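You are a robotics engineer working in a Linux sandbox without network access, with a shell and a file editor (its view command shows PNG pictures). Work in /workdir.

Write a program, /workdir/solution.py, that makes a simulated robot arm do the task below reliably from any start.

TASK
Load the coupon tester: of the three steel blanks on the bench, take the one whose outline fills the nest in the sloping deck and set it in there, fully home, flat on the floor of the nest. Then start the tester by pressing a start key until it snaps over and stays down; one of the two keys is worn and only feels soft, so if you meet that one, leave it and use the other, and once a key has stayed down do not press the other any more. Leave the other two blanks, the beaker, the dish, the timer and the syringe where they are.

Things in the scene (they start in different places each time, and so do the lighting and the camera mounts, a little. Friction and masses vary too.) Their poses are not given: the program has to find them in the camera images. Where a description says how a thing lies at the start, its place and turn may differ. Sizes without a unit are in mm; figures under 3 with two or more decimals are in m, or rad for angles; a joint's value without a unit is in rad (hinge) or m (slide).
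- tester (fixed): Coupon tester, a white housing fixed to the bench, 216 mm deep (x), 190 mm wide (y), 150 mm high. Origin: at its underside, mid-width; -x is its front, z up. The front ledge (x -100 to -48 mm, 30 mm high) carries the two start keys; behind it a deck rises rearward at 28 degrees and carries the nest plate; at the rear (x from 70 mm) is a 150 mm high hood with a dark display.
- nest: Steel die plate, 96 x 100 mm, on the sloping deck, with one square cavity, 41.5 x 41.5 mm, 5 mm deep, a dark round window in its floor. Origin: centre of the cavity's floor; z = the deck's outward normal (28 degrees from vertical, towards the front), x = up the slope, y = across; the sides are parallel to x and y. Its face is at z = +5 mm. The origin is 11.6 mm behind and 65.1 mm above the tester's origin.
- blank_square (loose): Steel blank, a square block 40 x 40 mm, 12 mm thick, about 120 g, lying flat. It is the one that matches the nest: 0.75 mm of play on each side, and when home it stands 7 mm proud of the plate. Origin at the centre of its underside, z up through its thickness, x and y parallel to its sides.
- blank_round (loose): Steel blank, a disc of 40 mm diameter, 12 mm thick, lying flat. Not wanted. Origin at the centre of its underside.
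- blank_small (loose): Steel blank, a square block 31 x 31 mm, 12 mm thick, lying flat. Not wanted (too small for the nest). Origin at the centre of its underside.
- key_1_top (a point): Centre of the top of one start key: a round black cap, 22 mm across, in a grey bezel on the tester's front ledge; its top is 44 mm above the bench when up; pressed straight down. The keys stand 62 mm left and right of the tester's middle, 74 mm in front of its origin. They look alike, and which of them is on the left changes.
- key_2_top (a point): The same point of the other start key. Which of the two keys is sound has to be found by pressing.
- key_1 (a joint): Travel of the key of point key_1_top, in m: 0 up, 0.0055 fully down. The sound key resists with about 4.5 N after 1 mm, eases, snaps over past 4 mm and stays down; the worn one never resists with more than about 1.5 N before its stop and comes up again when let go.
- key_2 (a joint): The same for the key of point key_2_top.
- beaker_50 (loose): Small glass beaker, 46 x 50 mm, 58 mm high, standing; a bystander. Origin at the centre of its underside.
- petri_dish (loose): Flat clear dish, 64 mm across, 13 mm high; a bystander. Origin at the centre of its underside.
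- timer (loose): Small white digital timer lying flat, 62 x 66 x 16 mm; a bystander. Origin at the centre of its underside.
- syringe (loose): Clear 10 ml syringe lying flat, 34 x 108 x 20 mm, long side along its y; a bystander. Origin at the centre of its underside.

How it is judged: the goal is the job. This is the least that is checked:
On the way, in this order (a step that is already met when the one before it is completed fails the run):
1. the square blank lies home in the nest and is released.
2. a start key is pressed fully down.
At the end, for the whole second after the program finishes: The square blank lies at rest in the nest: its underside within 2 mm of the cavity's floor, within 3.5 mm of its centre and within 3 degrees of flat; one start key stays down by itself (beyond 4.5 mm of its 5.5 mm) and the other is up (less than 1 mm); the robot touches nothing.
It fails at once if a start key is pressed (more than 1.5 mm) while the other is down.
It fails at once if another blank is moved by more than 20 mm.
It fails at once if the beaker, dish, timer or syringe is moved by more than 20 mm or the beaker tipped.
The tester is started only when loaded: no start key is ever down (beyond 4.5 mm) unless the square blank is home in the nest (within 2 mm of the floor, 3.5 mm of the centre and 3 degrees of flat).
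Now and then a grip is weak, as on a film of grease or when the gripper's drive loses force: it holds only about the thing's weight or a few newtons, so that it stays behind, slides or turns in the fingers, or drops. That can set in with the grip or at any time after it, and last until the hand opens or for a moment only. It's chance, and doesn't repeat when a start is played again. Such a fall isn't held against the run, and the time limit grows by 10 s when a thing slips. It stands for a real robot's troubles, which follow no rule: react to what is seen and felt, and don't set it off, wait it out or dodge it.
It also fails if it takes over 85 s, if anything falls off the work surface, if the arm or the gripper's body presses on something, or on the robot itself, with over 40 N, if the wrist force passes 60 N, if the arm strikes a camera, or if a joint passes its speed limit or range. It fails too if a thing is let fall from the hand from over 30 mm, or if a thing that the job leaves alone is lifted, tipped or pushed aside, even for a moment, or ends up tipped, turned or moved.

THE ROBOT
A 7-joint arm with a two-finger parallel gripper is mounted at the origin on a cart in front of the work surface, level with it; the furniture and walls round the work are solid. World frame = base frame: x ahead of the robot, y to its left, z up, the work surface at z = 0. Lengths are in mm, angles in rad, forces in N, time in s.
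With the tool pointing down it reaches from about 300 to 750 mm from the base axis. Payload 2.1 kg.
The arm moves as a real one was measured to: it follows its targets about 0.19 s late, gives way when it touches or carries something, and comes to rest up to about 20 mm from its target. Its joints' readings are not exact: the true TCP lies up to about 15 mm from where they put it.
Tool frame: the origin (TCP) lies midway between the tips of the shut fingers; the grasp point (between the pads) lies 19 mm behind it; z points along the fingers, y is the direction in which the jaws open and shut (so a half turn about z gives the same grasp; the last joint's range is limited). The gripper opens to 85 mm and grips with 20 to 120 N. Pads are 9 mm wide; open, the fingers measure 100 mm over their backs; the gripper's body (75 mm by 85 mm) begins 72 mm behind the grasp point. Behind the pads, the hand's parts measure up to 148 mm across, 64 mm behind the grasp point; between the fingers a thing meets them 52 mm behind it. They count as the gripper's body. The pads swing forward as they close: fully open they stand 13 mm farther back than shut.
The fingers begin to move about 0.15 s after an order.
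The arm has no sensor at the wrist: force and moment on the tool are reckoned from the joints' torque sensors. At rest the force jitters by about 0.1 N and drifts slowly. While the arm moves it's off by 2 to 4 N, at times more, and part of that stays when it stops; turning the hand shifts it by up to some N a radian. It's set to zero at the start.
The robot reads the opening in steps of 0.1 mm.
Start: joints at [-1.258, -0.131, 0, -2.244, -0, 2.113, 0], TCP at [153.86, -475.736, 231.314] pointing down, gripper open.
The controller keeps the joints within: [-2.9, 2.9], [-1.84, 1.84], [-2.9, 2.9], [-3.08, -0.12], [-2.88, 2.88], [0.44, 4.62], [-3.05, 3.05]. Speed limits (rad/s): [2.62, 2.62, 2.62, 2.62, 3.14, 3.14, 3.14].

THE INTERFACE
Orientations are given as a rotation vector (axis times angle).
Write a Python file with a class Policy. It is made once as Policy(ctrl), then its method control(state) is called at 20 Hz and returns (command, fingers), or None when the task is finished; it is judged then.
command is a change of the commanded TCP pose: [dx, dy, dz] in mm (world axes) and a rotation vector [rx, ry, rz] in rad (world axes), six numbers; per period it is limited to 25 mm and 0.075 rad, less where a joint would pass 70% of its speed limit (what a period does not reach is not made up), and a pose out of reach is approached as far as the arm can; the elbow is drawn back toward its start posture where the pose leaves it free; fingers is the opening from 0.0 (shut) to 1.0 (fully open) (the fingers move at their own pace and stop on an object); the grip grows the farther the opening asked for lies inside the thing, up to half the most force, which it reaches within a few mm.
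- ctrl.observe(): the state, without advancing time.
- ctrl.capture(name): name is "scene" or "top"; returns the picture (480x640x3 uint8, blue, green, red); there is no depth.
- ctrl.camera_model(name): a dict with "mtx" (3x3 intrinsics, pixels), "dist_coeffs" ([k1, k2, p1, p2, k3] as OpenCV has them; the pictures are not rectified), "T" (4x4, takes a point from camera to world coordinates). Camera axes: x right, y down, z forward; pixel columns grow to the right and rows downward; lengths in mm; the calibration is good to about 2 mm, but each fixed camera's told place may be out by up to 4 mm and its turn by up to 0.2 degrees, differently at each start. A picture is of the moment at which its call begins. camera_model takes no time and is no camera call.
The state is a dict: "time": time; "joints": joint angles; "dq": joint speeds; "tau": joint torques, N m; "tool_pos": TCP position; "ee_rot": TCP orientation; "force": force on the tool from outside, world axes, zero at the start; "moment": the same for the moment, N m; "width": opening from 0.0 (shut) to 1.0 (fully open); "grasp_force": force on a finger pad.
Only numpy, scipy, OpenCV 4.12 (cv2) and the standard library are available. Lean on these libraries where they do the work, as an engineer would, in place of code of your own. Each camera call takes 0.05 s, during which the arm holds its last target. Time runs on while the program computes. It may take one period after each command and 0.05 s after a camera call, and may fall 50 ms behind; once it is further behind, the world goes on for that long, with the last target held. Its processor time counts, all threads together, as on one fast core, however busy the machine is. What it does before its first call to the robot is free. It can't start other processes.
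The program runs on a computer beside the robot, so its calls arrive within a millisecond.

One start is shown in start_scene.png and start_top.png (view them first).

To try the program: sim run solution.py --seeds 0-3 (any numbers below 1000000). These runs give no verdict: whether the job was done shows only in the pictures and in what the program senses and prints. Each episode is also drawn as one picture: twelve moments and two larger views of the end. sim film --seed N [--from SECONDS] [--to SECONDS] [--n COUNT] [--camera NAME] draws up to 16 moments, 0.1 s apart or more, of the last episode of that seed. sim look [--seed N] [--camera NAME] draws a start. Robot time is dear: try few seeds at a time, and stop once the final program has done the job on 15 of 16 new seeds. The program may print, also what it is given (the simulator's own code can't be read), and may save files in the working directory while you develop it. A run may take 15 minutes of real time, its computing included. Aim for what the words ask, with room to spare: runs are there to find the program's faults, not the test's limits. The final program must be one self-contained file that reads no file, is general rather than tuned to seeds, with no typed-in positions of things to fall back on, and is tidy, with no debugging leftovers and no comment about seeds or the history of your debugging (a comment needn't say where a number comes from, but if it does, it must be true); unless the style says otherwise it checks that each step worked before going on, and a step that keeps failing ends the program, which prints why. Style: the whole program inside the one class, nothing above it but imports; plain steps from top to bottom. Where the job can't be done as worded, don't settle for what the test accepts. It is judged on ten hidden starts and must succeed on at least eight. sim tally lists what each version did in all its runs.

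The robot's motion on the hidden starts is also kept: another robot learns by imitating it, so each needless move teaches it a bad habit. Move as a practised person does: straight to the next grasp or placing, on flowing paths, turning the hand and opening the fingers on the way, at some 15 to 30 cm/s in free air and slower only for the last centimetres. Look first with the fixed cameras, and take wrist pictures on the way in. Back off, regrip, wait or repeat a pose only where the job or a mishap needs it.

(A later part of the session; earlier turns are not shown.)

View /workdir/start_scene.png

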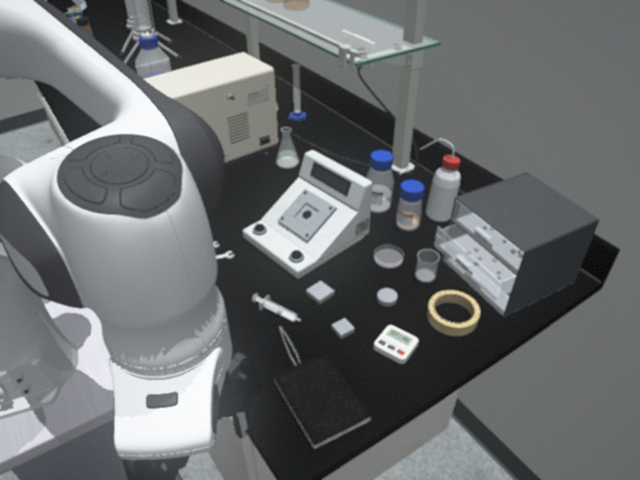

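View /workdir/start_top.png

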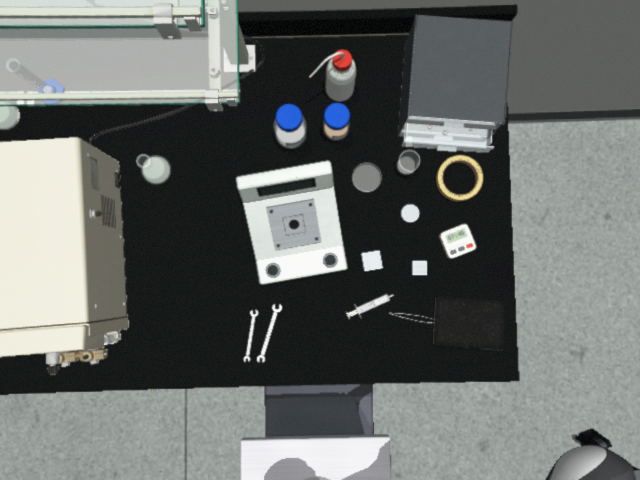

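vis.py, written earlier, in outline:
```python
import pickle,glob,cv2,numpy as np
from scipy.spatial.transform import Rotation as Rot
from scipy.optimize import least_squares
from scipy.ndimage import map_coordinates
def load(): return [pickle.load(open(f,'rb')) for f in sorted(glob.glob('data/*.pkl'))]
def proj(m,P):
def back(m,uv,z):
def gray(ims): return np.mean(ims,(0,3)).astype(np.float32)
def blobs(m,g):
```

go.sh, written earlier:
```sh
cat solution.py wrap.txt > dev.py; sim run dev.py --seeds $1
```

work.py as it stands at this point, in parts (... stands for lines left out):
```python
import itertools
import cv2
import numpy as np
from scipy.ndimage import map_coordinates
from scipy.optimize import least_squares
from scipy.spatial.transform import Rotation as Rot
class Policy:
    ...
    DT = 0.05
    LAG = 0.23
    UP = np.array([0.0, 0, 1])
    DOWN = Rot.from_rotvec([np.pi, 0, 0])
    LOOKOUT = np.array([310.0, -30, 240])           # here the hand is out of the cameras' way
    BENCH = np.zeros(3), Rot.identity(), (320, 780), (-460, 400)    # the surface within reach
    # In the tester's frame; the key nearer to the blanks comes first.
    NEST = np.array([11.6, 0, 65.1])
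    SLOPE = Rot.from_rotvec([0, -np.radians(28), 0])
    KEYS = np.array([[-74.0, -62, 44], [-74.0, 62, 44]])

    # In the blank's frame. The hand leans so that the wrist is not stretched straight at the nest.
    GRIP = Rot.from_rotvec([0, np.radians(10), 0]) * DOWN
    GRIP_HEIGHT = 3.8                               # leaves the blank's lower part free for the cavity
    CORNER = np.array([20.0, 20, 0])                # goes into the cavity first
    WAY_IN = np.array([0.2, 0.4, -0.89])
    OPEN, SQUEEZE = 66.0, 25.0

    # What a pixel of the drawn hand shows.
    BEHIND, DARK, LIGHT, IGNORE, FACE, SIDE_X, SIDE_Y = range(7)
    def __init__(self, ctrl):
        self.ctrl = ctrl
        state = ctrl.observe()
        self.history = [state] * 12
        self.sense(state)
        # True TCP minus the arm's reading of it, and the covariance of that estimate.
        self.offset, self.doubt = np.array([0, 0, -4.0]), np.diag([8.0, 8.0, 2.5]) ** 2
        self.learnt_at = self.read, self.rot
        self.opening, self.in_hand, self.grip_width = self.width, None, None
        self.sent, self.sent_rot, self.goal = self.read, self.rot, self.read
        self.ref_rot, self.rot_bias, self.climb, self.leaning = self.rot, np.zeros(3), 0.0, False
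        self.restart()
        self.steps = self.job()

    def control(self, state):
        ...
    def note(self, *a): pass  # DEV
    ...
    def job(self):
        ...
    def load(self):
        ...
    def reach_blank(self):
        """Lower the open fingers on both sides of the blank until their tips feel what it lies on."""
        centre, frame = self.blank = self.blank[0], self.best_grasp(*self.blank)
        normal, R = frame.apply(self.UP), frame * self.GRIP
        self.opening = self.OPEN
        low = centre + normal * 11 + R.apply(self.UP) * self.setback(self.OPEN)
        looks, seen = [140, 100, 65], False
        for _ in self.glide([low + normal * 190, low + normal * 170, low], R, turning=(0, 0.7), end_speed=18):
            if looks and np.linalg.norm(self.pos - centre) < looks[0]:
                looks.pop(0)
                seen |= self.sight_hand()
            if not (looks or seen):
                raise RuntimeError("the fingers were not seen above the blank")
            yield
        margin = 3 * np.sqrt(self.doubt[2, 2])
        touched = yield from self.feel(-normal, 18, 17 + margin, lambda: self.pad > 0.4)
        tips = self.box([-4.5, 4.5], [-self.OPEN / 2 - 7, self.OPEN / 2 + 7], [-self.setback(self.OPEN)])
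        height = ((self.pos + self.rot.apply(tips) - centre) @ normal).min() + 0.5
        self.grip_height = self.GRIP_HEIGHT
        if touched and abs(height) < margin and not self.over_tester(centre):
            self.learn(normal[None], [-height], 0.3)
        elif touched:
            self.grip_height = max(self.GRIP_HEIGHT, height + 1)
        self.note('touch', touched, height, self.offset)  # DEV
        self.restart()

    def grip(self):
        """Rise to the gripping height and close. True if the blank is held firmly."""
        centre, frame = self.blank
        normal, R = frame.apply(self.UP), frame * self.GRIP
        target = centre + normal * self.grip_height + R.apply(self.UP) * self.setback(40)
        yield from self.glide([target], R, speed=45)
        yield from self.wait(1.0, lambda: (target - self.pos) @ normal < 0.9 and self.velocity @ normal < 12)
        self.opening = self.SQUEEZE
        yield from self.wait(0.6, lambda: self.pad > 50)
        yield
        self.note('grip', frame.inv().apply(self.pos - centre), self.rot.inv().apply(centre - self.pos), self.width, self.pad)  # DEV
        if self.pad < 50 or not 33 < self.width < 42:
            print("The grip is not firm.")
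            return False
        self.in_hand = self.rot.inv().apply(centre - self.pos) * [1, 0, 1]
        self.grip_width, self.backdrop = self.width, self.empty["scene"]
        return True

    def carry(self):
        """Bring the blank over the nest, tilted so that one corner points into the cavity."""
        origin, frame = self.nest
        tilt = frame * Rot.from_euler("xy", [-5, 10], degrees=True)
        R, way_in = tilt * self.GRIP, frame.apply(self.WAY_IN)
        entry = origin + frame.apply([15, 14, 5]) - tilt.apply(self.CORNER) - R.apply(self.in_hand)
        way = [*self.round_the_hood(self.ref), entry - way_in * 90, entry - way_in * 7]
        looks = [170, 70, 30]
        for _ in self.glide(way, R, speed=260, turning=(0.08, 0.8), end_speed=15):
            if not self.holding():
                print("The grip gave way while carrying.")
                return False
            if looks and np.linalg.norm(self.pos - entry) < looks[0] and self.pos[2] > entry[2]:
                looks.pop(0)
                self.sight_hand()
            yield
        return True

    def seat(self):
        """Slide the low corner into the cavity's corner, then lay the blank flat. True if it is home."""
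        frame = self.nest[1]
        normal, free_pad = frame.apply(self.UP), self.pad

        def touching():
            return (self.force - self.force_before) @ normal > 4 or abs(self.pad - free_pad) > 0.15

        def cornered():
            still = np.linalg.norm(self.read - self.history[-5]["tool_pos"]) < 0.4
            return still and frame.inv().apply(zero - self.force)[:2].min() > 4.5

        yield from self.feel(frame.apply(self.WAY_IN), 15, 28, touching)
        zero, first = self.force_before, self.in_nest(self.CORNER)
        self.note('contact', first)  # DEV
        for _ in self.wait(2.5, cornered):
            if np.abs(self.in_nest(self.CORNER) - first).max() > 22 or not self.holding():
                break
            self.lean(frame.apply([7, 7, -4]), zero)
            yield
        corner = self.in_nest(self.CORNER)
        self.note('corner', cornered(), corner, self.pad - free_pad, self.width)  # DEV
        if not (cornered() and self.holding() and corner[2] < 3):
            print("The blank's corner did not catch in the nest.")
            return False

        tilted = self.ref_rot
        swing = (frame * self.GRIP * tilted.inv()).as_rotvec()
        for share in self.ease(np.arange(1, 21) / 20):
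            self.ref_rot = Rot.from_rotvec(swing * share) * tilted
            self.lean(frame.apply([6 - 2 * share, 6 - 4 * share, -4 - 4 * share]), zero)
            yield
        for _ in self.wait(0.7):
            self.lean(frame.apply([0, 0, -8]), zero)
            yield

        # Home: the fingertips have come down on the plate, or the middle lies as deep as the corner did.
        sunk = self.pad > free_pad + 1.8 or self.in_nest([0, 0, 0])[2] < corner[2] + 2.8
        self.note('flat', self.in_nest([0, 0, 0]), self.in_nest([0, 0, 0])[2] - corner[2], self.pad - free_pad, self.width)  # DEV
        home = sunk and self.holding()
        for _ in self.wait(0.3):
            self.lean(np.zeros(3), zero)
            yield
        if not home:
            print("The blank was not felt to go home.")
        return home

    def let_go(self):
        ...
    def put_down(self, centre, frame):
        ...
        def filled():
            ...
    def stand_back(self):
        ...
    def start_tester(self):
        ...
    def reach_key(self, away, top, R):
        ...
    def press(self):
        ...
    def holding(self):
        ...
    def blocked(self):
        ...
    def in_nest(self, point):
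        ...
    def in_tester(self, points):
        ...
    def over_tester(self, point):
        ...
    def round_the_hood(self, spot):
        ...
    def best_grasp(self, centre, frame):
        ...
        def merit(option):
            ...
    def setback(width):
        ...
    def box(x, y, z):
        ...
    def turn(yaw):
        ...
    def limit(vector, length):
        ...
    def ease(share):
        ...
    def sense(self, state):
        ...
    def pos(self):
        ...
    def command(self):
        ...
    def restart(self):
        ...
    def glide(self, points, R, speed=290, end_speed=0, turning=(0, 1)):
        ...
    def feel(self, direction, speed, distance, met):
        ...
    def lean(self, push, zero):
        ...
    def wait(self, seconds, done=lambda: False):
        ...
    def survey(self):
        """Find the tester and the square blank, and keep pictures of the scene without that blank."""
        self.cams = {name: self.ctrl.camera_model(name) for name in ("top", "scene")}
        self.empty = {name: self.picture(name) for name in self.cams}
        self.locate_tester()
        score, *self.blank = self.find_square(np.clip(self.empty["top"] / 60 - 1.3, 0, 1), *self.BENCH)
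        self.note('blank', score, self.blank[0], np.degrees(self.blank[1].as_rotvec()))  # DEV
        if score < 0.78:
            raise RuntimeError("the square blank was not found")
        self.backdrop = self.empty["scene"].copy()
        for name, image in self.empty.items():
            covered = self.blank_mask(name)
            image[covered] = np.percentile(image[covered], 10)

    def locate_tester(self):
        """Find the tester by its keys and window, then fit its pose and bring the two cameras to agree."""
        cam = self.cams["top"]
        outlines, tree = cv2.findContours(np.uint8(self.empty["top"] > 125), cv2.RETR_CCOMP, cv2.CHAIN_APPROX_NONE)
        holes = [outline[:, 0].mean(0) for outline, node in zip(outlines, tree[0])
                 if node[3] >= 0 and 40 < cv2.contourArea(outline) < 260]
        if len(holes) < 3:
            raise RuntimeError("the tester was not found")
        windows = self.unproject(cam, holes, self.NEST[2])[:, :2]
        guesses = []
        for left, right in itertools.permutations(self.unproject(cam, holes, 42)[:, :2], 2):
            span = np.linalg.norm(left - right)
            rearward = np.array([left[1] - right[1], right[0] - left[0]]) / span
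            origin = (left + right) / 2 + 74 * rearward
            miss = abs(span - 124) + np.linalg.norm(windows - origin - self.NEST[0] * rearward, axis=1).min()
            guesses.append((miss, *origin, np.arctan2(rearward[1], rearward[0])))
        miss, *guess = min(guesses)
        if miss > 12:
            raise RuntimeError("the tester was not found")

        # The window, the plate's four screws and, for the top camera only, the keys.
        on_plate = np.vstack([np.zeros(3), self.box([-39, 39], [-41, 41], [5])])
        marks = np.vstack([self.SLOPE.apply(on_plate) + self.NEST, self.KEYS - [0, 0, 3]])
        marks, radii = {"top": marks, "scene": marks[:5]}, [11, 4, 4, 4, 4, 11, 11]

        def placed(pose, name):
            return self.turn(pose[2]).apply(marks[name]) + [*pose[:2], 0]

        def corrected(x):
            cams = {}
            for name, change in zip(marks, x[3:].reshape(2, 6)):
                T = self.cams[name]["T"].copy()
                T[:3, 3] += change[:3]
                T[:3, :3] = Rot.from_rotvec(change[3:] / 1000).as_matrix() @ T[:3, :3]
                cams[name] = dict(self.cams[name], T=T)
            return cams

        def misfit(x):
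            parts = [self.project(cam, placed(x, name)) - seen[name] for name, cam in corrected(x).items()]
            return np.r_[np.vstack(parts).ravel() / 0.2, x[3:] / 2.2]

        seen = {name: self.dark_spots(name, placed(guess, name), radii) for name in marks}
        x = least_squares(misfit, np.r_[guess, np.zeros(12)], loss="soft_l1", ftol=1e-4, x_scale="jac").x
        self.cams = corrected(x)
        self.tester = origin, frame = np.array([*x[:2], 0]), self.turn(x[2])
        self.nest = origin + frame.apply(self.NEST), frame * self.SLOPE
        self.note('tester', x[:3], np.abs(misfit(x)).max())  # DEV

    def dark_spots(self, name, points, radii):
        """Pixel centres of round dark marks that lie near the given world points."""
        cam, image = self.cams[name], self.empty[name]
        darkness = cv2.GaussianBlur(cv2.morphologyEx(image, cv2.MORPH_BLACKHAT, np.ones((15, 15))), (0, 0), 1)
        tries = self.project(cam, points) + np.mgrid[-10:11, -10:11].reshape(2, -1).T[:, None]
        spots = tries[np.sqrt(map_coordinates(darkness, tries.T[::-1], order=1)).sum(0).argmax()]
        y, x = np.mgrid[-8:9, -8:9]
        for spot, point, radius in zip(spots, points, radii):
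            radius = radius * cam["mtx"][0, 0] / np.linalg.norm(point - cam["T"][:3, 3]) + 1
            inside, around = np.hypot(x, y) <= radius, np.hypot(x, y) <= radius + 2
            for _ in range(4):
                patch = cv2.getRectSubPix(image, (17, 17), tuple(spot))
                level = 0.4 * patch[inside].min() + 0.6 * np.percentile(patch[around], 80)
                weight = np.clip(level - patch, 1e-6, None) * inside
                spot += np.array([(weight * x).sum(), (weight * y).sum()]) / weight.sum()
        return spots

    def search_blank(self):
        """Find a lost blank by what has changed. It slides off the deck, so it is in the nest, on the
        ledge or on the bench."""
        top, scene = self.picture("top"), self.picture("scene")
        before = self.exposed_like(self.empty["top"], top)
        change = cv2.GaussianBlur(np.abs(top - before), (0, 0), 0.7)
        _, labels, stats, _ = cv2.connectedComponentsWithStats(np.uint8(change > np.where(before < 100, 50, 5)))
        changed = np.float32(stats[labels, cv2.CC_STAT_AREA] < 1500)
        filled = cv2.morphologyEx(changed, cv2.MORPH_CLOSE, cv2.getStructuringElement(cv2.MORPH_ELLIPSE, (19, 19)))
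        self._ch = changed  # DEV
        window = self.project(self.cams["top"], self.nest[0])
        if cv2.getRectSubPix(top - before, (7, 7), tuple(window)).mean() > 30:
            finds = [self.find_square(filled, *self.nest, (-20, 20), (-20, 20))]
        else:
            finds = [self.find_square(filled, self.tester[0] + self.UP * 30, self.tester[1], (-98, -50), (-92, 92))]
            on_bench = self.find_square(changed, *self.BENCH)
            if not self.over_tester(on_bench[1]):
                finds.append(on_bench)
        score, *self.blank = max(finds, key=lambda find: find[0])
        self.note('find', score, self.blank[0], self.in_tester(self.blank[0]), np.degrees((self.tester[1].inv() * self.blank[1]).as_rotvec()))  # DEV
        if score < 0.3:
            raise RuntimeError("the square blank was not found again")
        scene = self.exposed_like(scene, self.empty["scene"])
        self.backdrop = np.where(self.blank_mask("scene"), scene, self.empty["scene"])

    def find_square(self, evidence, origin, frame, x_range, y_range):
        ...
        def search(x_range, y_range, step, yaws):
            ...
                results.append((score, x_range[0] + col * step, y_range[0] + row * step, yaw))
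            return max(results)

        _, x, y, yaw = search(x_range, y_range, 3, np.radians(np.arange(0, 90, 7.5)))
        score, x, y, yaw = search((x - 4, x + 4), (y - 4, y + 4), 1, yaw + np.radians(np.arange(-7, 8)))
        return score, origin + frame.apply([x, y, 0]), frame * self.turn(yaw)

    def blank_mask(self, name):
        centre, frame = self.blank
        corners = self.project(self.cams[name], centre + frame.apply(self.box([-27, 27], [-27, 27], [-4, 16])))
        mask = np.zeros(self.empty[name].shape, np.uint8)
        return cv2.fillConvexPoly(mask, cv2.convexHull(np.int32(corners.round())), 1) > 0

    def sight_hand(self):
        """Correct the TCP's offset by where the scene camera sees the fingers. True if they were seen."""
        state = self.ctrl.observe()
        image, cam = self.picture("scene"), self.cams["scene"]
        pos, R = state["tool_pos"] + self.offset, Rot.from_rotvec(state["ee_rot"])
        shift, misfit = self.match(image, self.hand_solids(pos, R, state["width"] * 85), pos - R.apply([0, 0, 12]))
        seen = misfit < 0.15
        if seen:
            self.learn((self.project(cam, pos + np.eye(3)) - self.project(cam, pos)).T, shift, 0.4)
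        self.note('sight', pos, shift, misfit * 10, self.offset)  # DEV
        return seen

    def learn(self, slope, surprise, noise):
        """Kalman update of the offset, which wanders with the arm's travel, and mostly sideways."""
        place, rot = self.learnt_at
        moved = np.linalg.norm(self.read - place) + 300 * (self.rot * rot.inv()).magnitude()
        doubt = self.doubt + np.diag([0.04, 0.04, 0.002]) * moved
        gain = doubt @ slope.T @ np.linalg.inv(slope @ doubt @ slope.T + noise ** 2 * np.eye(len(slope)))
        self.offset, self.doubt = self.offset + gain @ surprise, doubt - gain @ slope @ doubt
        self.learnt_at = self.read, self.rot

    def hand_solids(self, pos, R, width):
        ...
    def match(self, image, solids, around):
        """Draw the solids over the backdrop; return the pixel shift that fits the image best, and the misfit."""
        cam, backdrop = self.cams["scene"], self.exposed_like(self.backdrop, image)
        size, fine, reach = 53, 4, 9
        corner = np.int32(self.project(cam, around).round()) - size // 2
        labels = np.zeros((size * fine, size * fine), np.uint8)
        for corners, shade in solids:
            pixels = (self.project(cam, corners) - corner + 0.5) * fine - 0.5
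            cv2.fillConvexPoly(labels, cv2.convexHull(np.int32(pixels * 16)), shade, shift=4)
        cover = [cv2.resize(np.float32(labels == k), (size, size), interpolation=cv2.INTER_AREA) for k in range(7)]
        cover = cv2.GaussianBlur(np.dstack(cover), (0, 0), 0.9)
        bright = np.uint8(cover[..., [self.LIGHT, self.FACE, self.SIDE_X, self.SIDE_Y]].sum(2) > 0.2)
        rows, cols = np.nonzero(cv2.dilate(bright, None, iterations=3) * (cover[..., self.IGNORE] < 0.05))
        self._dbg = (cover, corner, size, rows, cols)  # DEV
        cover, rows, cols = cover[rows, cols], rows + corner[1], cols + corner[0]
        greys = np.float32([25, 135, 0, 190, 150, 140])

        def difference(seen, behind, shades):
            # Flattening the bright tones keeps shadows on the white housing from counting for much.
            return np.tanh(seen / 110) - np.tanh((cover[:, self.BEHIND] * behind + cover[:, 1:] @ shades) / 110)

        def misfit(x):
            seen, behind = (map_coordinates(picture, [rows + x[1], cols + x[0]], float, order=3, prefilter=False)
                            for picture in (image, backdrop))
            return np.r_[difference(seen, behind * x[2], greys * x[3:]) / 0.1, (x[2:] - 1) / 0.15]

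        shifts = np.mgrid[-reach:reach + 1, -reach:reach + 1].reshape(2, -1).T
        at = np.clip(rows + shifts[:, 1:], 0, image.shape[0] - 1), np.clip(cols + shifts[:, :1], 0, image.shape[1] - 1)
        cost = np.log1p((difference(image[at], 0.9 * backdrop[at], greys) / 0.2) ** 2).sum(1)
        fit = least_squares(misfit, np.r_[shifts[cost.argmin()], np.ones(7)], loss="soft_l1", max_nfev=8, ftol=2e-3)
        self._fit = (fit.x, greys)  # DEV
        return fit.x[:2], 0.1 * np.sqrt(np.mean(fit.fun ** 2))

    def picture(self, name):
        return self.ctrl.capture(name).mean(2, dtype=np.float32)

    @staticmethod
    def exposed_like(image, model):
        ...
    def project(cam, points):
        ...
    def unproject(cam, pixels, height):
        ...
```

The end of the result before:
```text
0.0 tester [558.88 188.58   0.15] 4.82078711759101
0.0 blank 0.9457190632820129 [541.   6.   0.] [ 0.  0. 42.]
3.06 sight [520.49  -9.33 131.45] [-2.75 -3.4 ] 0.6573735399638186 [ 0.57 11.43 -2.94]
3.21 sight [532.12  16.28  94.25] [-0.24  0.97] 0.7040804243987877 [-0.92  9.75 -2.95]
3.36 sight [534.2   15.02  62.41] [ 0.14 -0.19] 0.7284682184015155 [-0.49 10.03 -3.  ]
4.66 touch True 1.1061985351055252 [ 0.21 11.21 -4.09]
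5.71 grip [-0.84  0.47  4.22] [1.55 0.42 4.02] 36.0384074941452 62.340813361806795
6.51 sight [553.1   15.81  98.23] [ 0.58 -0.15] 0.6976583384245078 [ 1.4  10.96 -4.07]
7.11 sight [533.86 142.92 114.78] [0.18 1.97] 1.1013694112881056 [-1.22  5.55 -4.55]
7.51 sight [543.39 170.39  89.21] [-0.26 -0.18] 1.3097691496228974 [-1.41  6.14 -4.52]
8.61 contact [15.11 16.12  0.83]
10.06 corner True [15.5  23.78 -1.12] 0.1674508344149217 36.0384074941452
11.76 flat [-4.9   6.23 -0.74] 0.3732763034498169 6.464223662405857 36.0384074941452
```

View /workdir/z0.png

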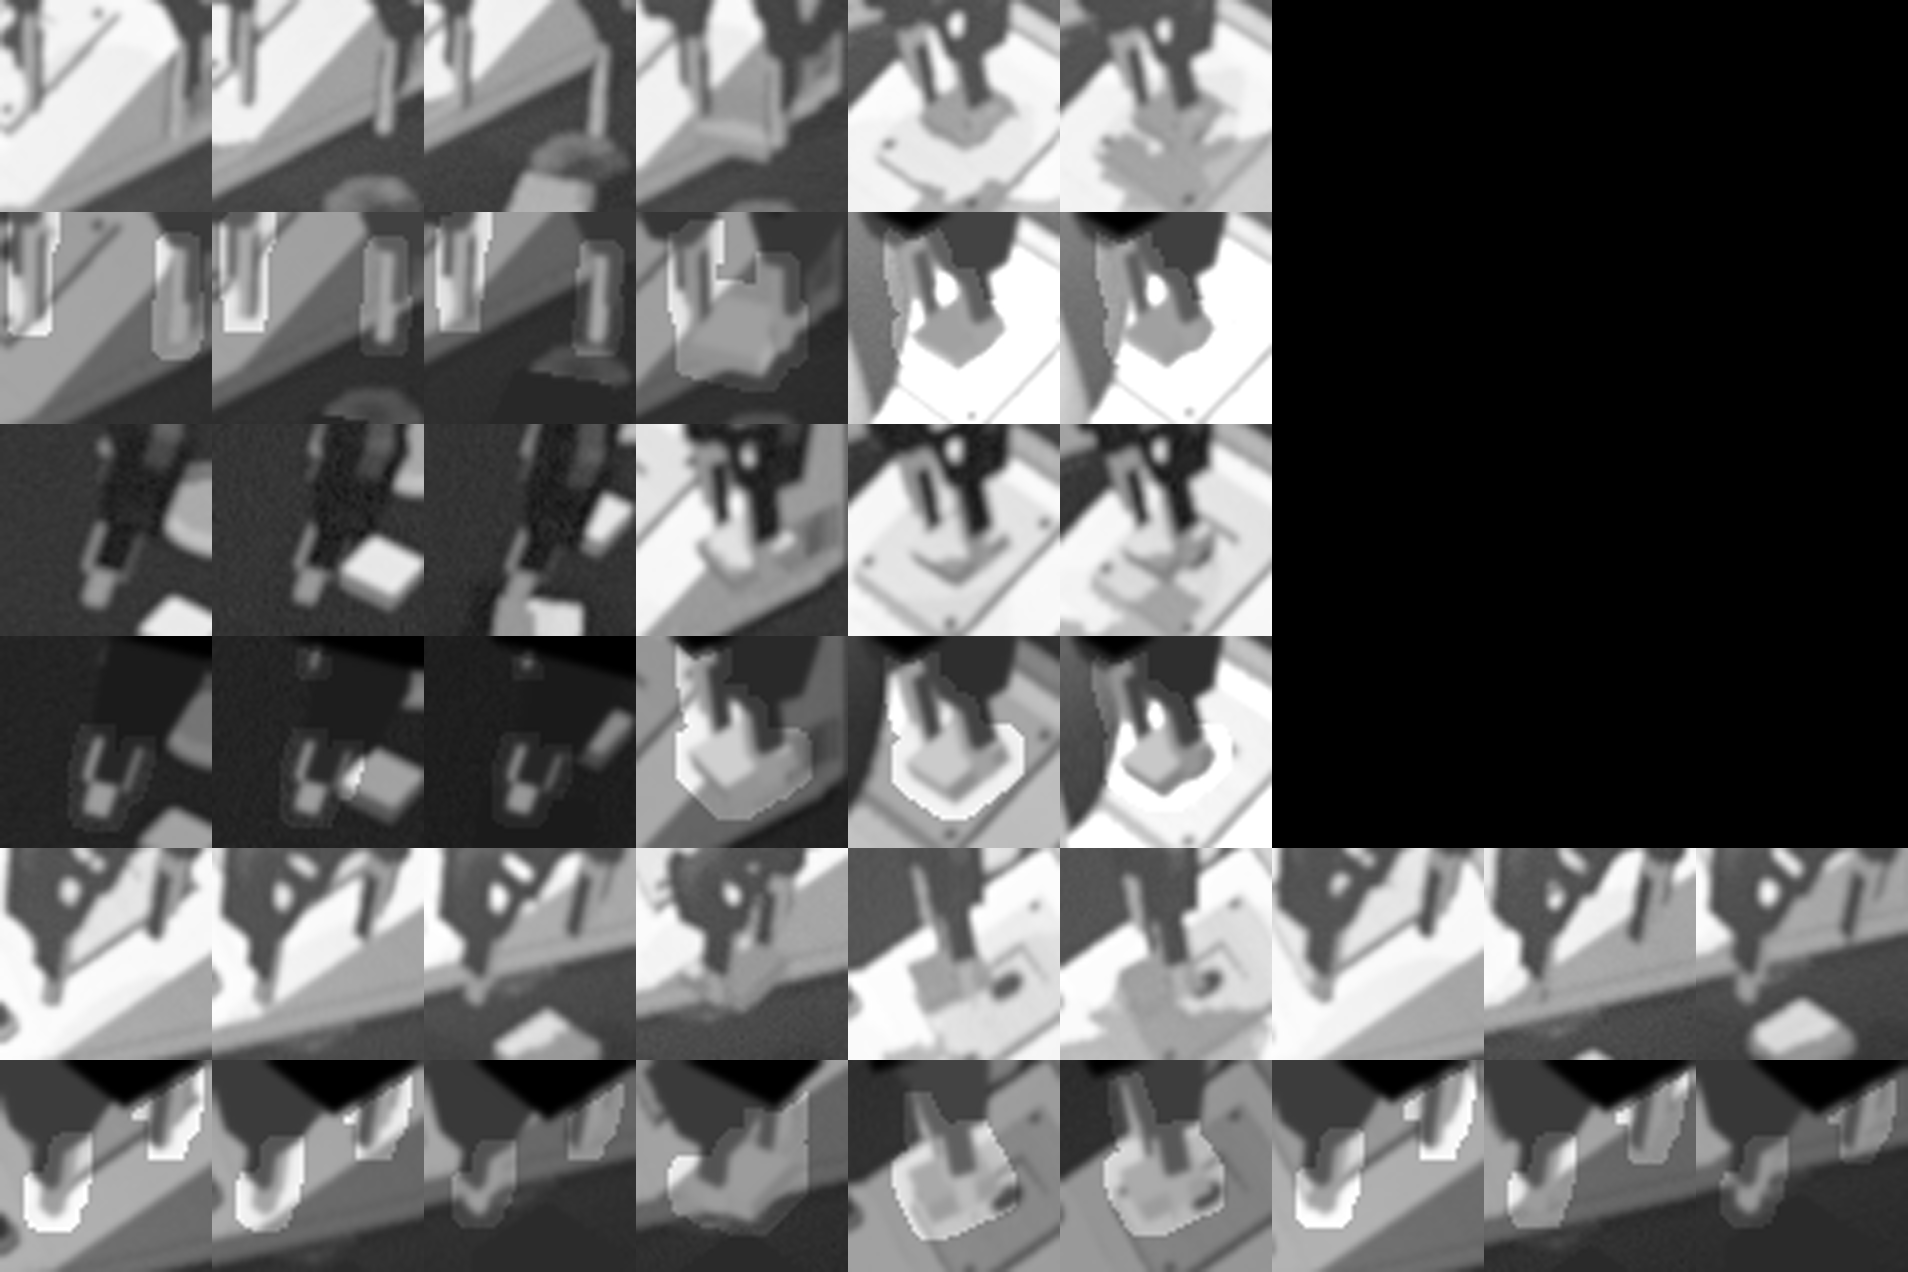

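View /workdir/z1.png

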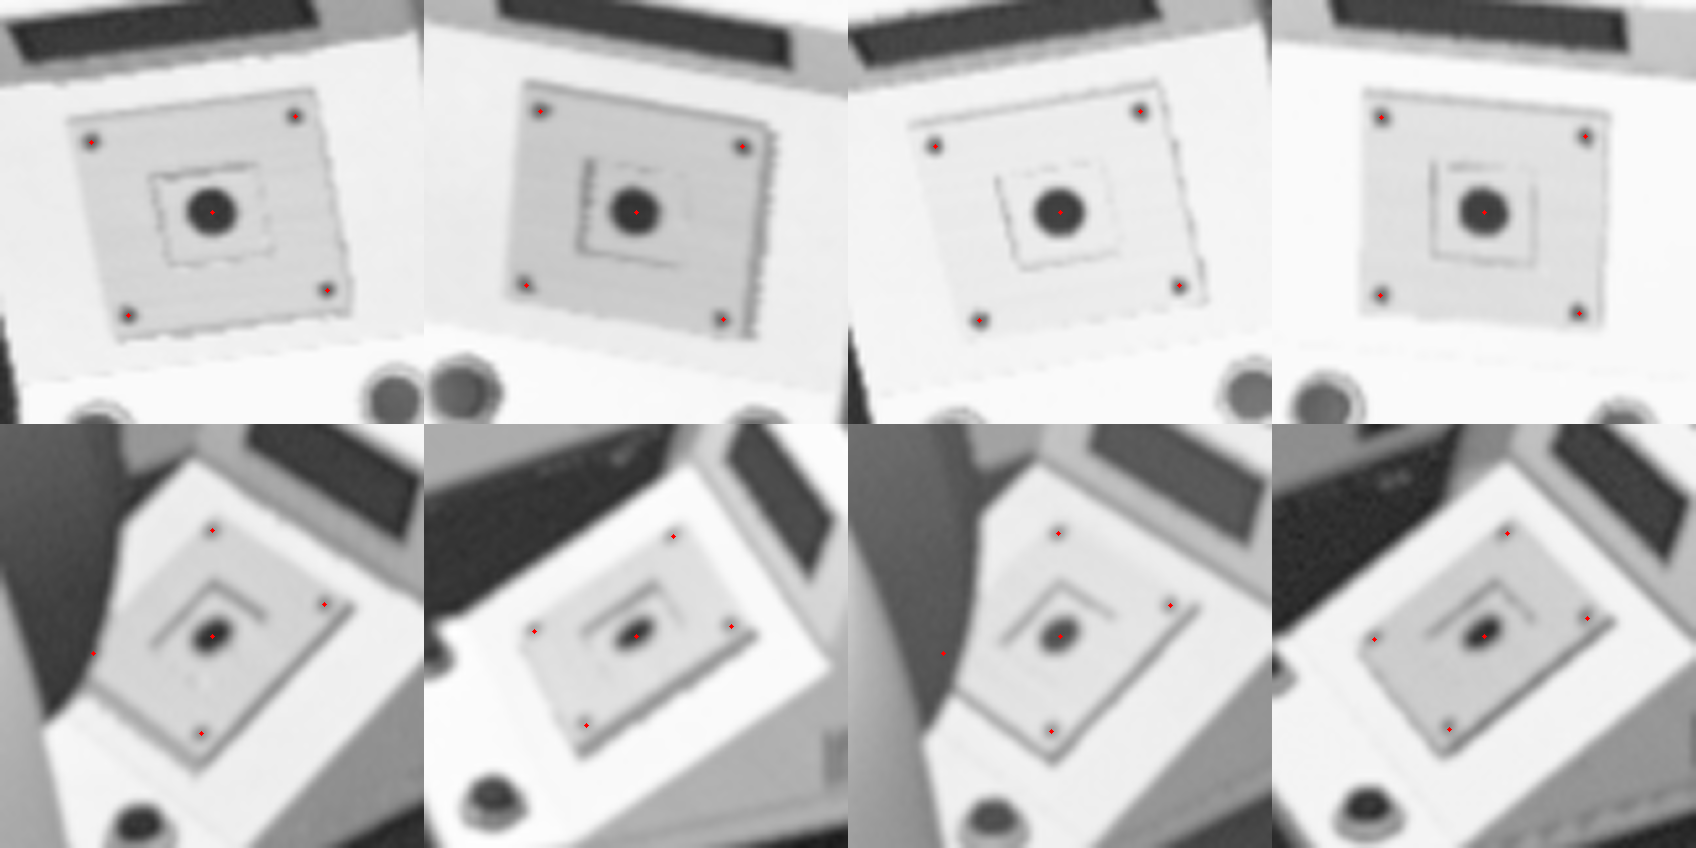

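```bash
cd /workdir; python3 - <<'E'
s=open('work.py').read()
def rep(a,b):
    global s
    assert a in s,a
    s=s.replace(a,b)
def sub(a,b,new):
    global s
    i=s.index(a); j=s.index(b,i); s=s[:i]+new+s[j:]
rep("GRIP_HEIGHT = 3.8 ","GRIP_HEIGHT = 3.2 ")
rep("[15, 14, 5]","[12.5, 13, 5]")
rep("""        for _ in self.wait(0.7):
            self.lean(frame.apply([0, 0, -8]), zero)
""","""        for _ in self.wait(0.7):
            self.lean(frame.apply([0, 0, -10]), zero)
""")
rep("free_pad + 1.8 or self.in_nest([0, 0, 0])[2] < corner[2] + 2.8","free_pad + 1.6 or self.in_nest([0, 0, 0])[2] < corner[2] + 2.4")
rep("""        self.opening = self.SQUEEZE
        yield from self.wait(0.6, lambda: self.pad > 50)
        yield
""","""        self.opening = self.SQUEEZE
        yield
        second_view = self.picture("scene")     # shows what the parked arm hid in the first
        yield from self.wait(0.6, lambda: self.pad > 50)
        yield
""")
rep('self.grip_width, self.backdrop = self.width, self.empty["scene"]','self.grip_width, self.backdrops = self.width, [self.empty["scene"], second_view]')
rep('self.backdrop = self.empty["scene"].copy()','self.backdrops = [self.empty["scene"].copy()]')
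rep('''        scene = self.exposed_like(scene, self.empty["scene"])
        self.backdrop = np.where(self.blank_mask("scene"), scene, self.empty["scene"])
''','''        self.backdrops = [scene]
''')
rep('''cam, backdrop = self.cams["scene"], self.exposed_like(self.backdrop, image)''','''cam, backdrops = self.cams["scene"], [self.exposed_like(backdrop, image) for backdrop in self.backdrops]''')
rep("Draw the solids over the backdrop;","Draw the solids over the backdrops;")
sub("        def difference(seen, behind, shades):","        fit = least_squares(misfit, np.r_[shifts",'''        def difference(seen, behind, shades):
            # Each pixel takes the backdrop that suits it; tanh plays down shadows on the white housing.
            drawn = cover[:, self.BEHIND] * np.array(behind) + cover[:, 1:] @ shades
            options = np.tanh(seen / 110) - np.tanh(drawn / 110)
            return np.where(np.abs(options[0]) < np.abs(options[-1]), options[0], options[-1])

        def misfit(x):
            seen, *behind = (map_coordinates(picture, [rows + x[1], cols + x[0]], float, order=3, prefilter=False)
                             for picture in (image, *backdrops))
            return np.r_[difference(seen, np.array(behind) * x[2], greys * x[3:]) / 0.1, (x[2:] - 1) / 0.15]

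        shifts = np.mgrid[-reach:reach + 1, -reach:reach + 1].reshape(2, -1).T
        at = np.clip(rows + shifts[:, 1:], 0, image.shape[0] - 1), np.clip(cols + shifts[:, :1], 0, image.shape[1] - 1)
        cost = np.log1p((difference(image[at], [0.9 * backdrop[at] for backdrop in backdrops], greys) / 0.2) ** 2).sum(1)
''')
rep("np.array(behind) + cover[:, 1:] @ shades","behind + cover[:, 1:] @ shades")
rep("        cost = np.log1p((difference(image[at], [0.9 * backdrop[at] for backdrop in backdrops], greys) / 0.2) ** 2).sum(1)\n","        behind = 0.9 * np.array([backdrop[at] for backdrop in backdrops])\n        cost = np.log1p((difference(image[at], behind, greys) / 0.2) ** 2).sum(1)\n")
rep("""        seen = misfit < 0.15
        if seen:
            self.learn((self.project(cam, pos + np.eye(3)) - self.project(cam, pos)).T, shift, 0.4)
""","""        slope = (self.project(cam, pos + np.eye(3)) - self.project(cam, pos)).T
        seen = misfit < 0.15 and self.learn(slope, shift, 0.4)
""")
rep('''which wanders with the arm's travel, and mostly sideways."""''','''which wanders with the arm's travel, and mostly sideways.

        False if the measurement is too far off to be believed.
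        """''')
rep("""        gain = doubt @ slope.T @ np.linalg.inv(slope @ doubt @ slope.T + noise ** 2 * np.eye(len(slope)))
""","""        weight = np.linalg.inv(slope @ doubt @ slope.T + noise ** 2 * np.eye(len(slope)))
        if surprise @ weight @ surprise > 4.5 ** 2:
            return False
        gain = doubt @ slope.T @ weight
""")
rep("""        self.learnt_at = self.read, self.rot

    def hand""","""        self.learnt_at = self.read, self.rot
        return True

    def hand""")
rep("self.learn(normal[None], [-height], 0.3)","self.learn(normal[None], np.array([-height]), 0.3)")
rep("misfit * 10, self.offset)","misfit * 10, self.offset, seen)")
sub("        outlines, tree = cv2.findContours","        # The window, the plate",'''        guesses = []
        for level in (110, 135, 160, 185):
            outlines, tree = cv2.findContours(np.uint8(self.empty["top"] > level), cv2.RETR_CCOMP, cv2.CHAIN_APPROX_NONE)
            holes = [outline[:, 0].mean(0) for outline, node in zip(outlines, tree[0])
                     if node[3] >= 0 and 40 < cv2.contourArea(outline) < 260]
            if len(holes) < 3:
                continue
            windows = self.unproject(cam, holes, self.NEST[2])[:, :2]
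            for left, right in itertools.permutations(self.unproject(cam, holes, 42)[:, :2], 2):
                span = np.linalg.norm(left - right)
                rearward = np.array([left[1] - right[1], right[0] - left[0]]) / span
                origin = (left + right) / 2 + 74 * rearward
                miss = abs(span - 124) + np.linalg.norm(windows - origin - self.NEST[0] * rearward, axis=1).min()
                guesses.append((miss, *origin, np.arctan2(rearward[1], rearward[0])))
        miss, *guess = min(guesses, default=[np.inf])
        if miss > 12:
            raise RuntimeError("the tester was not found")

''')
rep("np.r_[np.vstack(parts).ravel() / 0.2,","np.r_[np.nan_to_num(np.vstack(parts)).ravel() / 0.2,")
rep('near the given world points."""','near the given world points; NaN for hidden ones."""')
rep("""(weight * y).sum()]) / weight.sum()
""","""(weight * y).sum()]) / weight.sum()
            if np.percentile(patch[around & ~inside], 20) < 90 or level - patch[8, 8] < 6:
                spot[:] = np.nan
""")
rep("np.abs(misfit(x)).max())","np.abs(misfit(x)).max(), miss, [int(np.isnan(v).sum() / 2) for v in seen.values()])")
rep("self.offset + gain @ surprise","self.offset + gain @ surprise")
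sub("    def blank_mask(self, name):","    def sight_hand","")
rep("""        for name, image in self.empty.items():
            covered = self.blank_mask(name)
""","""        corners = self.blank[0] + self.blank[1].apply(self.box([-27, 27], [-27, 27], [-4, 16]))
        for name, image in self.empty.items():
            outline = cv2.convexHull(np.int32(self.project(self.cams[name], corners).round()))
            covered = cv2.fillConvexPoly(np.zeros(image.shape, np.uint8), outline, 1) > 0
""")
open('work.py','w').write(s)
E
cat > t3.py <<'E'
from vis import *; import work
class C:
    def __init__(s,M,I): s.M=M; s.I=I
    def camera_model(s,n): return s.M[n]
    def capture(s,n): return s.I[n]
work.Policy.note=lambda s,*a: print('  ',*a,end='')
for d in load():
    p=work.Policy.__new__(work.Policy); p.ctrl=C({n:d[n+'_m'] for n in('top','scene')},{n:d[n][0] for n in('top','scene')}); p.survey(); print(np.degrees(p.best_grasp(*p.blank).as_rotvec()[2]))
E
python3 t3.py; sh go.sh 8-13
```

```text
   tester [591.2  134.29   0.22] 6.766612957896427 0.5433798416706265 [0, 0]   blank 0.9450958967208862 [ 660. -127.    0.] [ 0.   0.  54.5]-35.50000000000001
   tester [567.85  99.31  -0.24] 4.878983875572942 1.4070446247105628 [0, 0]   blank 0.9449129700660706 [ 500. -154.    0.] [ 0.   0.  50.5]-39.500000000000014
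   tester [548.77 115.43   0.04] 6.076328538216558 0.3296501732070536 [0, 0]   blank 0.9476742148399353 [ 598. -224.    0.] [ 0.  0. 60.]-30.000000000000018
   tester [584.32 174.04  -0.2 ] 8.378417454945009 3.0775806886003862 [0, 0]   blank 0.9407394528388977 [ 595. -214.    0.] [ 0.  0. 61.]-119.00000000000003
   tester [615.36 172.8   -0.11] 3.8854163117143514 0.6985187074900179 [0, 0]   blank 0.9450032114982605 [ 666. -198.    0.] [ 0.  0. 12.]-78.00000000000001
   tester [608.82 114.18  -0.21] 1.8039123306695615 0.9472975095242183 [0, 0]   blank 0.9481818675994873 [554. -39.   0.] [ 0.  0. 13.]-77.00000000000001
   tester [585.48  11.92  -0.06] 6.5274442205397065 0.5834891171629887 [0, 0]   blank 0.9458875060081482 [ 575. -186.    0.] [ 0.   0.  36.5]-53.50000000000002
   tester [627.85  75.62  -0.14] 4.0534489525308 1.0099830935422085 [0, 0]   blank 0.9423816204071045 [ 489. -167.    0.] [ 0.  0. -3.]-3.0000000000000004
   tester [ 162.53 -232.61    0.3 ] 82.64877364992287 0.9021621967385998 [1, 3]   blank 0.9457250833511353 [537. -22.   0.] [ 0.  0. 42.]42.0
   tester [540.47 192.99   0.14] 9.163584368368163 0.2753004730380205 [0, 1]   blank 0.9476571083068848 [ 582. -203.    0.] [ 0.  0. 46.]-44.00000000000001
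   tester [626.89  64.58  -0.18] 6.491722466890764 1.448695921549317 [0, 0]   blank 0.9499488472938538 [ 562. -344.    0.] [ 0.  0. 48.]-42.00000000000001
   tester [533.75  29.29  -0.23] 4.4605083651191535 1.8345907490993112 [0, 0]   blank 0.951572835445404 [ 504. -251.    0.] [ 0.   0.  34.5]-55.50000000000001
   tester [634.91 191.6   -0.16] 12.181372591784054 0.8084082024647548 [0, 0]   blank 0.947260856628418 [590. -70.   0.] [ 0.  0. 42.]-48.00000000000001
   tester [612.65  88.45  -0.12] 4.211059110012485 0.8976149762890462 [0, 0]   blank 0.948978066444397 [ 536. -120.    0.] [ 0.   0.  84.5]-5.500000000000017
   tester [534.19 213.46   0.18] 3.3759182091149853 1.5749831026003869 [0, 0]   blank 0.9482765197753906 [ 570. -324.    0.] [ 0.  0. 48.]-42.00000000000001
   tester [623.51 132.95  -0.23] 11.922245346579814 0.996483119684286 [0, 0]   blank 0.9520516395568848 [ 510. -157.    0.] [ 0.  0. 45.]-45.000000000000014
seed 8: ran (59.99 s, 0.34 s of it while the program computed)
  peaks (forces smoothed over 0.04 s; joint_speed as a share of its limit): {'wrist_N': 7.44, 'joint_speed': 0.31}
  printed:
    0.00 tester [ 162.52 -232.71    0.3 ] 82.92 0.9 [1, 3]
    0.00 blank 0.94 [537. -22.   0.] [ 0.  0. 42.]
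    3.29 sight [516.31 -36.79 132.35] [-4.2  -5.77] 0.67 [ 1.73 18.2  -2.34] True
    3.44 sight [529.4   -4.72  95.67] [ 0.06 -0.22] 0.71 [ 2.06 18.56 -2.32] True
    3.64 sight [533.56  -5.41  55.4 ] [0.12 0.3 ] 0.74 [ 1.84 17.83 -2.24] True
    4.84 touch True 2.11 [ 3.16 19.99 -4.32]
    6.14 grip [-1.99  1.62  1.69] [2.27 1.6  1.32] 24.99 0.0
    The grip is not firm.
    8.94 find 0.89 [537. -22.   0.] [420.44  88.68   0.  ] [ 0.    0.   24.54]
    10.94 sight [525.75 -21.84 125.53] [-0.02 -0.33] 0.75 [ 3.61 20.77 -4.28] True
    11.04 sight [531.18 -20.97  96.36] [ 0.25 -0.12] 0.8 [ 4.06 20.78 -4.27] True
    11.19 sight [532.75 -20.66  63.24] [-0.02  0.91] 0.78 [ 3.1  19.31 -4.35] True
    12.49 touch True 0.67 [ 3.37 19.74 -4.94]
    13.79 grip [-1.01  0.28  1.76] [1.3  0.27 1.56] 24.99 0.0
    The grip is not firm.
    16.59 find 0.89 [537. -22.   0.] [420.44  88.68   0.  ] [ 0.    0.   24.54]
    18.59 sight [525.79 -21.75 125.49] [-0.16 -0.65] 0.75 [ 4.07 21.41 -4.87] True
    18.69 sight [531.45 -20.05  96.37] [ 0.26 -0.31] 0.8 [ 4.73 21.72 -4.84] True
    18.84 sight [533.17 -19.71  63.27] [-0.03  0.91] 0.76 [ 3.76 20.26 -4.91] True
    20.19 touch True -0.15 [ 3.69 20.17 -4.78]
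    21.49 grip [-1.19  0.76  1.42] [1.41 0.76 1.21] 24.99 0.0
    The grip is not firm.
    24.29 find 0.89 [537. -22.   0.] [420.44  88.68   0.  ] [ 0.    0.   24.54]
    26.29 sight [525.79 -21.73 125.5 ] [-0.18 -0.41] 0.74 [ 4.   21.3  -4.73] True
    26.39 sight [531.08 -20.57  96.37] [ 0.25 -0.24] 0.81 [ 4.59 21.49 -4.71] True
    26.54 sight [532.83 -20.33  63.29] [-0.03  0.95] 0.77 [ 3.57 19.97 -4.79] True
    27.89 touch True -0.03 [ 3.56 19.95 -4.76]
    29.19 grip [-1.03  0.69  1.51] [1.27 0.69 1.31] 24.99 0.0
    The grip is not firm.
    31.99 find 0.89 [537. -22.   0.] [420.44  88.68   0.  ] [ 0.    0.   24.54]
    33.99 sight [525.79 -21.73 125.5 ] [-0.18 -0.51] 0.74 [ 4.  21.3 -4.7] True
    34.09 sight [531.2  -20.34  96.37] [ 0.25 -0.37] 0.8 [ 4.72 21.72 -4.67] True
    34.24 sight [533.04 -19.91  63.29] [-0.02  1.05] 0.77 [ 3.61 20.04 -4.76] True
    35.59 touch True 0.02 [ 3.62 20.06 -4.78]
    36.89 grip [-1.07  0.7   1.48] [1.3  0.7  1.28] 24.99 0.0
    The grip is not firm.
    39.69 find 0.89 [537. -22.   0.] [420.44  88.68   0.  ] [ 0.    0.   24.54]
    41.69 sight [525.79 -21.74 125.51] [-0.18 -0.44] 0.75 [ 3.97 21.25 -4.73] True
    41.79 sight [531.1  -20.5   96.36] [ 0.26 -0.31] 0.8 [ 4.63 21.56 -4.7 ] True
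    41.94 sight [532.92 -20.17  63.29] [-0.02  0.93] 0.77 [ 3.65 20.07 -4.78] True
    43.29 touch True -0.01 [ 3.65 20.07 -4.77]
    44.59 grip [-1.08  0.72  1.47] [1.31 0.72 1.27] 24.99 0.0
    The grip is not firm.
    47.39 find 0.89 [537. -22.   0.] [420.44  88.68   0.  ] [ 0.    0.   24.54]
    49.39 sight [525.78 -21.74 125.5 ] [-0.18 -0.45] 0.75 [ 4.01 21.27 -4.72] True
    49.49 sight [531.11 -20.49  96.36] [ 0.25 -0.24] 0.8 [ 4.58 21.47 -4.7 ] True
    49.64 sight [532.83 -20.27  63.28] [-0.03  0.94] 0.77 [ 3.59 19.98 -4.78] True
    50.99 touch True -0.0 [ 3.59 19.98 -4.77]
    52.29 grip [-1.06  0.7   1.49] [1.3  0.7  1.29] 24.99 0.0
    The grip is not firm.
    55.09 find 0.89 [537. -22.   0.] [420.44  88.68   0.  ] [ 0.    0.   24.54]
    57.09 sight [525.78 -21.73 125.5 ] [-0.18 -0.52] 0.75 [ 4.05 21.35 -4.71] True
    57.19 sight [531.22 -20.33  96.38] [ 0.24 -0.28] 0.8 [ 4.66 21.63 -4.69] True
    57.34 sight [532.95 -20.02  63.28] [-0.04  1.06] 0.76 [ 3.53 19.95 -4.78] True
    58.69 touch True -0.0 [ 3.53 19.95 -4.77]
    Stopped: the blank could not be set into the nest
    /workdir/log/r162_-232.pkl
seed 9: ran (20.98 s, 0.43 s of it while the program computed)
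  peaks (forces smoothed over 0.04 s; joint_speed as a share of its limit): {'wrist_N': 16.29, 'joint_speed': 0.4}
  printed:
    0.00 tester [540.46 192.96   0.14] 9.2 0.28 [0, 1]
    0.00 blank 0.95 [ 582. -203.    0.] [ 0.  0. 46.]
    2.57 sight [ 559.16 -207.12  136.66] [-2.84 -4.86] 0.57 [ 2.9  11.83 -2.95] True
    2.77 sight [ 578.99 -185.37   88.3 ] [-0.06  0.41] 0.67 [ 2.31 11.2  -2.94] True
    2.92 sight [ 580.24 -190.31   56.76] [ 0.07 -0.23] 0.7 [ 2.68 11.53 -3.  ] True
    4.17 touch True 0.42 [ 2.97 11.86 -3.42]
    5.22 grip [ 0.82 -0.47  3.48] [-0.24 -0.46  3.56] 36.18 62.99
    6.82 sight [546.57  25.29 122.41] [-0.68  0.37] 0.82 [ 1.25 11.63 -3.48] True
    7.43 sight [522.61 129.41 109.25] [-0.4   0.96] 0.93 [-0.71  9.74 -3.69] True
    7.83 sight [523.91 174.1   89.55] [-0.26  0.17] 0.96 [-1.28  9.64 -3.71] True
    8.98 contact [13.32 14.87  0.3 ]
    10.08 corner True [19.89 23.69 -1.67] 0.23 36.18
    11.78 flat [-0.45  6.19  1.09] 2.76 4.71 36.18
    13.48 sight [481.43 124.06  74.87] [ 0.17 -1.55] 0.62 [ 0.9  13.04 -3.55] True
    13.58 sight [480.57 126.01  65.31] [-0.04 -0.27] 0.58 [ 1.09 13.5  -3.53] True
    15.53 pressed -0.55 5.33 1.11 [1.05 0.83] [ 1.09 13.5  -3.53]
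    16.53 sight [456.53 232.3   84.64] [-0.47  1.07] 0.67 [-0.91 11.54 -3.81] True
    16.78 sight [454.23 240.26  64.58] [-0.26  0.25] 0.55 [-1.51 11.28 -3.84] True
    18.83 pressed -0.56 5.74 4.56 [0. 0. 0.] [-1.51 11.28 -3.84]
    /workdir/log/r540_192.pkl
seed 10: ran (17.22 s, 0.12 s of it while the program computed)
  peaks (forces smoothed over 0.04 s; joint_speed as a share of its limit): {'wrist_N': 18.89, 'joint_speed': 0.38}
  printed:
    0.00 tester [626.89  64.53  -0.18] 6.66 1.45 [0, 0]
    0.00 blank 0.95 [ 562. -344.    0.] [ 0.  0. 48.]
    2.12 sight [ 542.91 -340.75  134.15] [-3.01 -5.51] 0.77 [ 3.24 11.22 -3.16] True
    2.27 sight [ 559.44 -325.23   95.86] [-0.24  0.57] 0.86 [ 2.32 10.63 -3.15] True
    2.47 sight [ 561.17 -330.76   55.64] [ 0.19 -0.44] 0.83 [ 3.09 11.13 -3.26] True
    3.72 touch True 0.97 [ 3.76 11.7  -4.22]
    4.77 grip [-0.29 -0.61  3.82] [ 0.92 -0.61  3.72] 36.04 62.68
    6.47 sight [587.17 -89.22 120.49] [-1.26  0.6 ] 0.64 [ 0.76 11.57 -4.33] True
    6.92 sight [588.92  10.44 108.49] [-0.16  0.46] 0.63 [-0.12 10.75 -4.43] True
    7.32 sight [603.66  52.01  88.81] [-0.01  0.22] 0.56 [-0.38 10.36 -4.47] True
    8.47 contact [13.42 14.44  0.23]
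    9.37 corner True [20.18 23.77 -1.59] 0.4 36.04
    11.07 flat [-0.56  6.31  0.78] 2.38 4.31 36.04
    12.77 sight [551.76  13.58  74.22] [ 0.48 -1.62] 0.63 [ 2.49 13.37 -4.31] True
    12.87 sight [551.09  16.61  64.64] [-0.17 -0.01] 0.61 [ 2.32 13.51 -4.3 ] True
    15.07 pressed -0.58 5.87 4.58 [0. 0. 0.] [ 2.32 13.51 -4.3 ]
    /workdir/log/r626_64.pkl
seed 11: ran (19.97 s, 0.17 s of it while the program computed)
  peaks (forces smoothed over 0.04 s; joint_speed as a share of its limit): {'wrist_N': 15.14, 'joint_speed': 0.37}
  printed:
    0.00 tester [533.73  29.24  -0.23] 4.35 1.83 [0, 0]
    0.00 blank 0.95 [ 504. -251.    0.] [ 0.   0.  34.5]
    2.12 sight [ 491.3  -252.05  126.25] [-4.54 -3.83] 0.67 [-1.74 10.75 -3.39] True
    2.27 sight [ 498.94 -234.68   87.16] [0.18 0.02] 0.66 [-1.54 10.6  -3.39] True
    2.42 sight [ 500.72 -237.11   57.49] [-0.09  0.16] 0.56 [-1.81 10.43 -3.36] True
    3.72 touch True -0.04 [-1.83 10.4  -3.33]
    4.77 grip [ 1.2  -0.27  3.44] [-0.63 -0.26  3.58] 36.18 62.91
    5.97 sight [ 509.82 -131.75  130.5 ] [0.01 0.36] 0.63 [-2.3   9.63 -3.37] True
    6.52 sight [503.04 -21.66 111.13] [-1.01  0.49] 0.77 [-4.55  9.49 -3.44] True
    6.92 sight [512.36  16.19  89.93] [-0.78  0.08] 0.8 [-5.75  9.97 -3.44] True
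    8.02 contact [13.   14.94  1.11]
    9.07 corner True [20.88 27.07 -1.43] 0.62 36.18
    10.77 flat [0.46 9.57 1.64] 3.07 2.85 36.18
    12.47 sight [457.14 -12.13  77.45] [ 0.55 -0.48] 0.64 [-4.36 10.48 -3.41] True
    12.62 sight [454.03 -12.75  64.18] [-0.13  0.19] 0.73 [-4.67 10.27 -3.42] True
    14.52 pressed -0.37 5.65 1.01 [1.07 0.86 0.62] [-4.67 10.27 -3.42]
    15.52 sight [469.12  95.24  85.28] [-0.33  1.17] 0.95 [-6.49  8.11 -3.72] True
    15.77 sight [471.39 102.89  64.38] [-0.47 -0.41] 0.78 [-6.77  9.14 -3.66] True
    17.82 pressed -0.58 5.81 4.56 [0. 0. 0.] [-6.77  9.14 -3.66]
    /workdir/log/r533_29.pkl
seed 12: ran (20.34 s, 0.34 s of it while the program computed)
  peaks (forces smoothed over 0.04 s; joint_speed as a share of its limit): {'wrist_N': 18.31, 'joint_speed': 0.33}
  printed:
    0.00 tester [634.92 191.6   -0.16] 12.16 0.81 [0, 0]
    0.00 blank 0.95 [590. -70.   0.] [ 0.  0. 42.]
    2.89 sight [567.17 -79.83 134.91] [-2.52 -3.3 ] 0.51 [ 0.7  10.08 -3.06] True
    3.04 sight [581.58 -57.15  98.14] [-0.35  0.84] 0.47 [-0.74  8.84 -3.08] True
    3.24 sight [584.77 -60.3   56.9 ] [0.05 0.08] 0.48 [-0.77  8.63 -3.06] True
    4.49 touch True 0.3 [-0.57  8.92 -3.36]
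    5.54 grip [ 0.96 -0.31  3.37] [-0.39 -0.29  3.48] 36.18 62.96
    The grip gave way while carrying.
    7.24 put True [589.19 -69.78   2.28] [588.5  -69.03  -0.  ] [-2.05  0.14  3.62]
    8.44 grip [ 1.13 -0.39  2.85] [-0.62 -0.39  3.  ] 36.18 63.4
    9.59 sight [598.1   37.58 131.87] [-0.52  0.77] 0.62 [-2.68  7.44 -3.5 ] True
    10.09 sight [594.39 144.41 110.35] [0.03 1.18] 0.61 [-4.32  4.39 -3.78] True
    10.44 sight [611.06 176.41  88.23] [-0.09  0.66] 0.65 [-5.19  3.16 -3.9 ] True
    11.54 contact [13.26 12.98  1.64]
    12.54 corner True [20.7  21.58  0.36] 2.73 36.18
    14.24 flat [-0.11  3.95  3.79] 3.43 4.48 36.18
    15.94 sight [564.08 139.73  74.23] [ 0.33 -1.24] 0.87 [-3.11  5.7  -3.74] True
    16.04 sight [561.44 142.41  64.91] [ 0.18 -0.62] 0.81 [-2.34  6.58 -3.69] True
    18.19 pressed 0.23 6.08 4.55 [0. 0. 0.] [-2.34  6.58 -3.69]
    /workdir/log/r634_191.pkl
seed 13: ran (16.53 s, 0.13 s of it while the program computed)
  peaks (forces smoothed over 0.04 s; joint_speed as a share of its limit): {'wrist_N': 17.02, 'joint_speed': 0.38}
  printed:
    0.00 tester [612.66  88.46  -0.12] 4.17 0.9 [0, 0]
    0.00 blank 0.95 [ 536. -120.    0.] [ 0.   0.  84.5]
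    2.36 sight [ 514.24 -130.89  137.29] [-3.61 -3.58] 0.79 [-0.8  10.95 -3.14] True
    2.56 sight [ 528.55 -105.82   89.04] [-0.02  0.41] 0.83 [-1.32 10.2  -3.12] True
    2.71 sight [ 530.75 -109.97   57.73] [0.23 0.09] 0.7 [-1.13  9.86 -3.09] True
    3.96 touch True 0.55 [-0.8  10.36 -3.63]
    5.01 grip [ 0.26 -0.26  3.36] [ 0.29 -0.28  3.36] 36.18 62.9
    6.01 sight [556.88 -67.38 131.84] [0.11 0.12] 0.94 [-0.81  9.98 -3.65] True
    6.58 sight [570.9   43.33 111.65] [-0.23  0.53] 0.8 [-1.9   8.99 -3.75] True
    6.93 sight [588.92  74.95  88.88] [-0.03  0.49] 0.76 [-2.46  8.12 -3.83] True
    7.98 contact [12.98 14.4   1.65]
    8.83 corner True [19.98 22.73 -0.76] 0.36 36.18
    10.53 flat [-0.65  5.17  1.95] 2.71 3.99 36.18
    12.23 sight [539.55  33.99  74.  ] [ 0.55 -1.51] 0.68 [ 0.27 10.86 -3.65] True
    12.33 sight [538.76  36.33  64.41] [ 0.01 -0.36] 0.66 [ 0.58 11.39 -3.63] True
    14.38 pressed 0.06 5.92 4.61 [0. 0. 0.] [ 0.58 11.39 -3.63]
    /workdir/log/r612_88.pkl
seed 8 drawn, picture: /workdir/pics/film_51_8.png
seed 9 drawn, picture: /workdir/pics/film_51_9.png
seed 10 drawn, picture: /workdir/pics/film_51_10.png
seed 11 drawn, picture: /workdir/pics/film_51_11.png
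seed 12 drawn, picture: /workdir/pics/film_51_12.png
seed 13 drawn, picture: /workdir/pics/film_51_13.png
6 run
```

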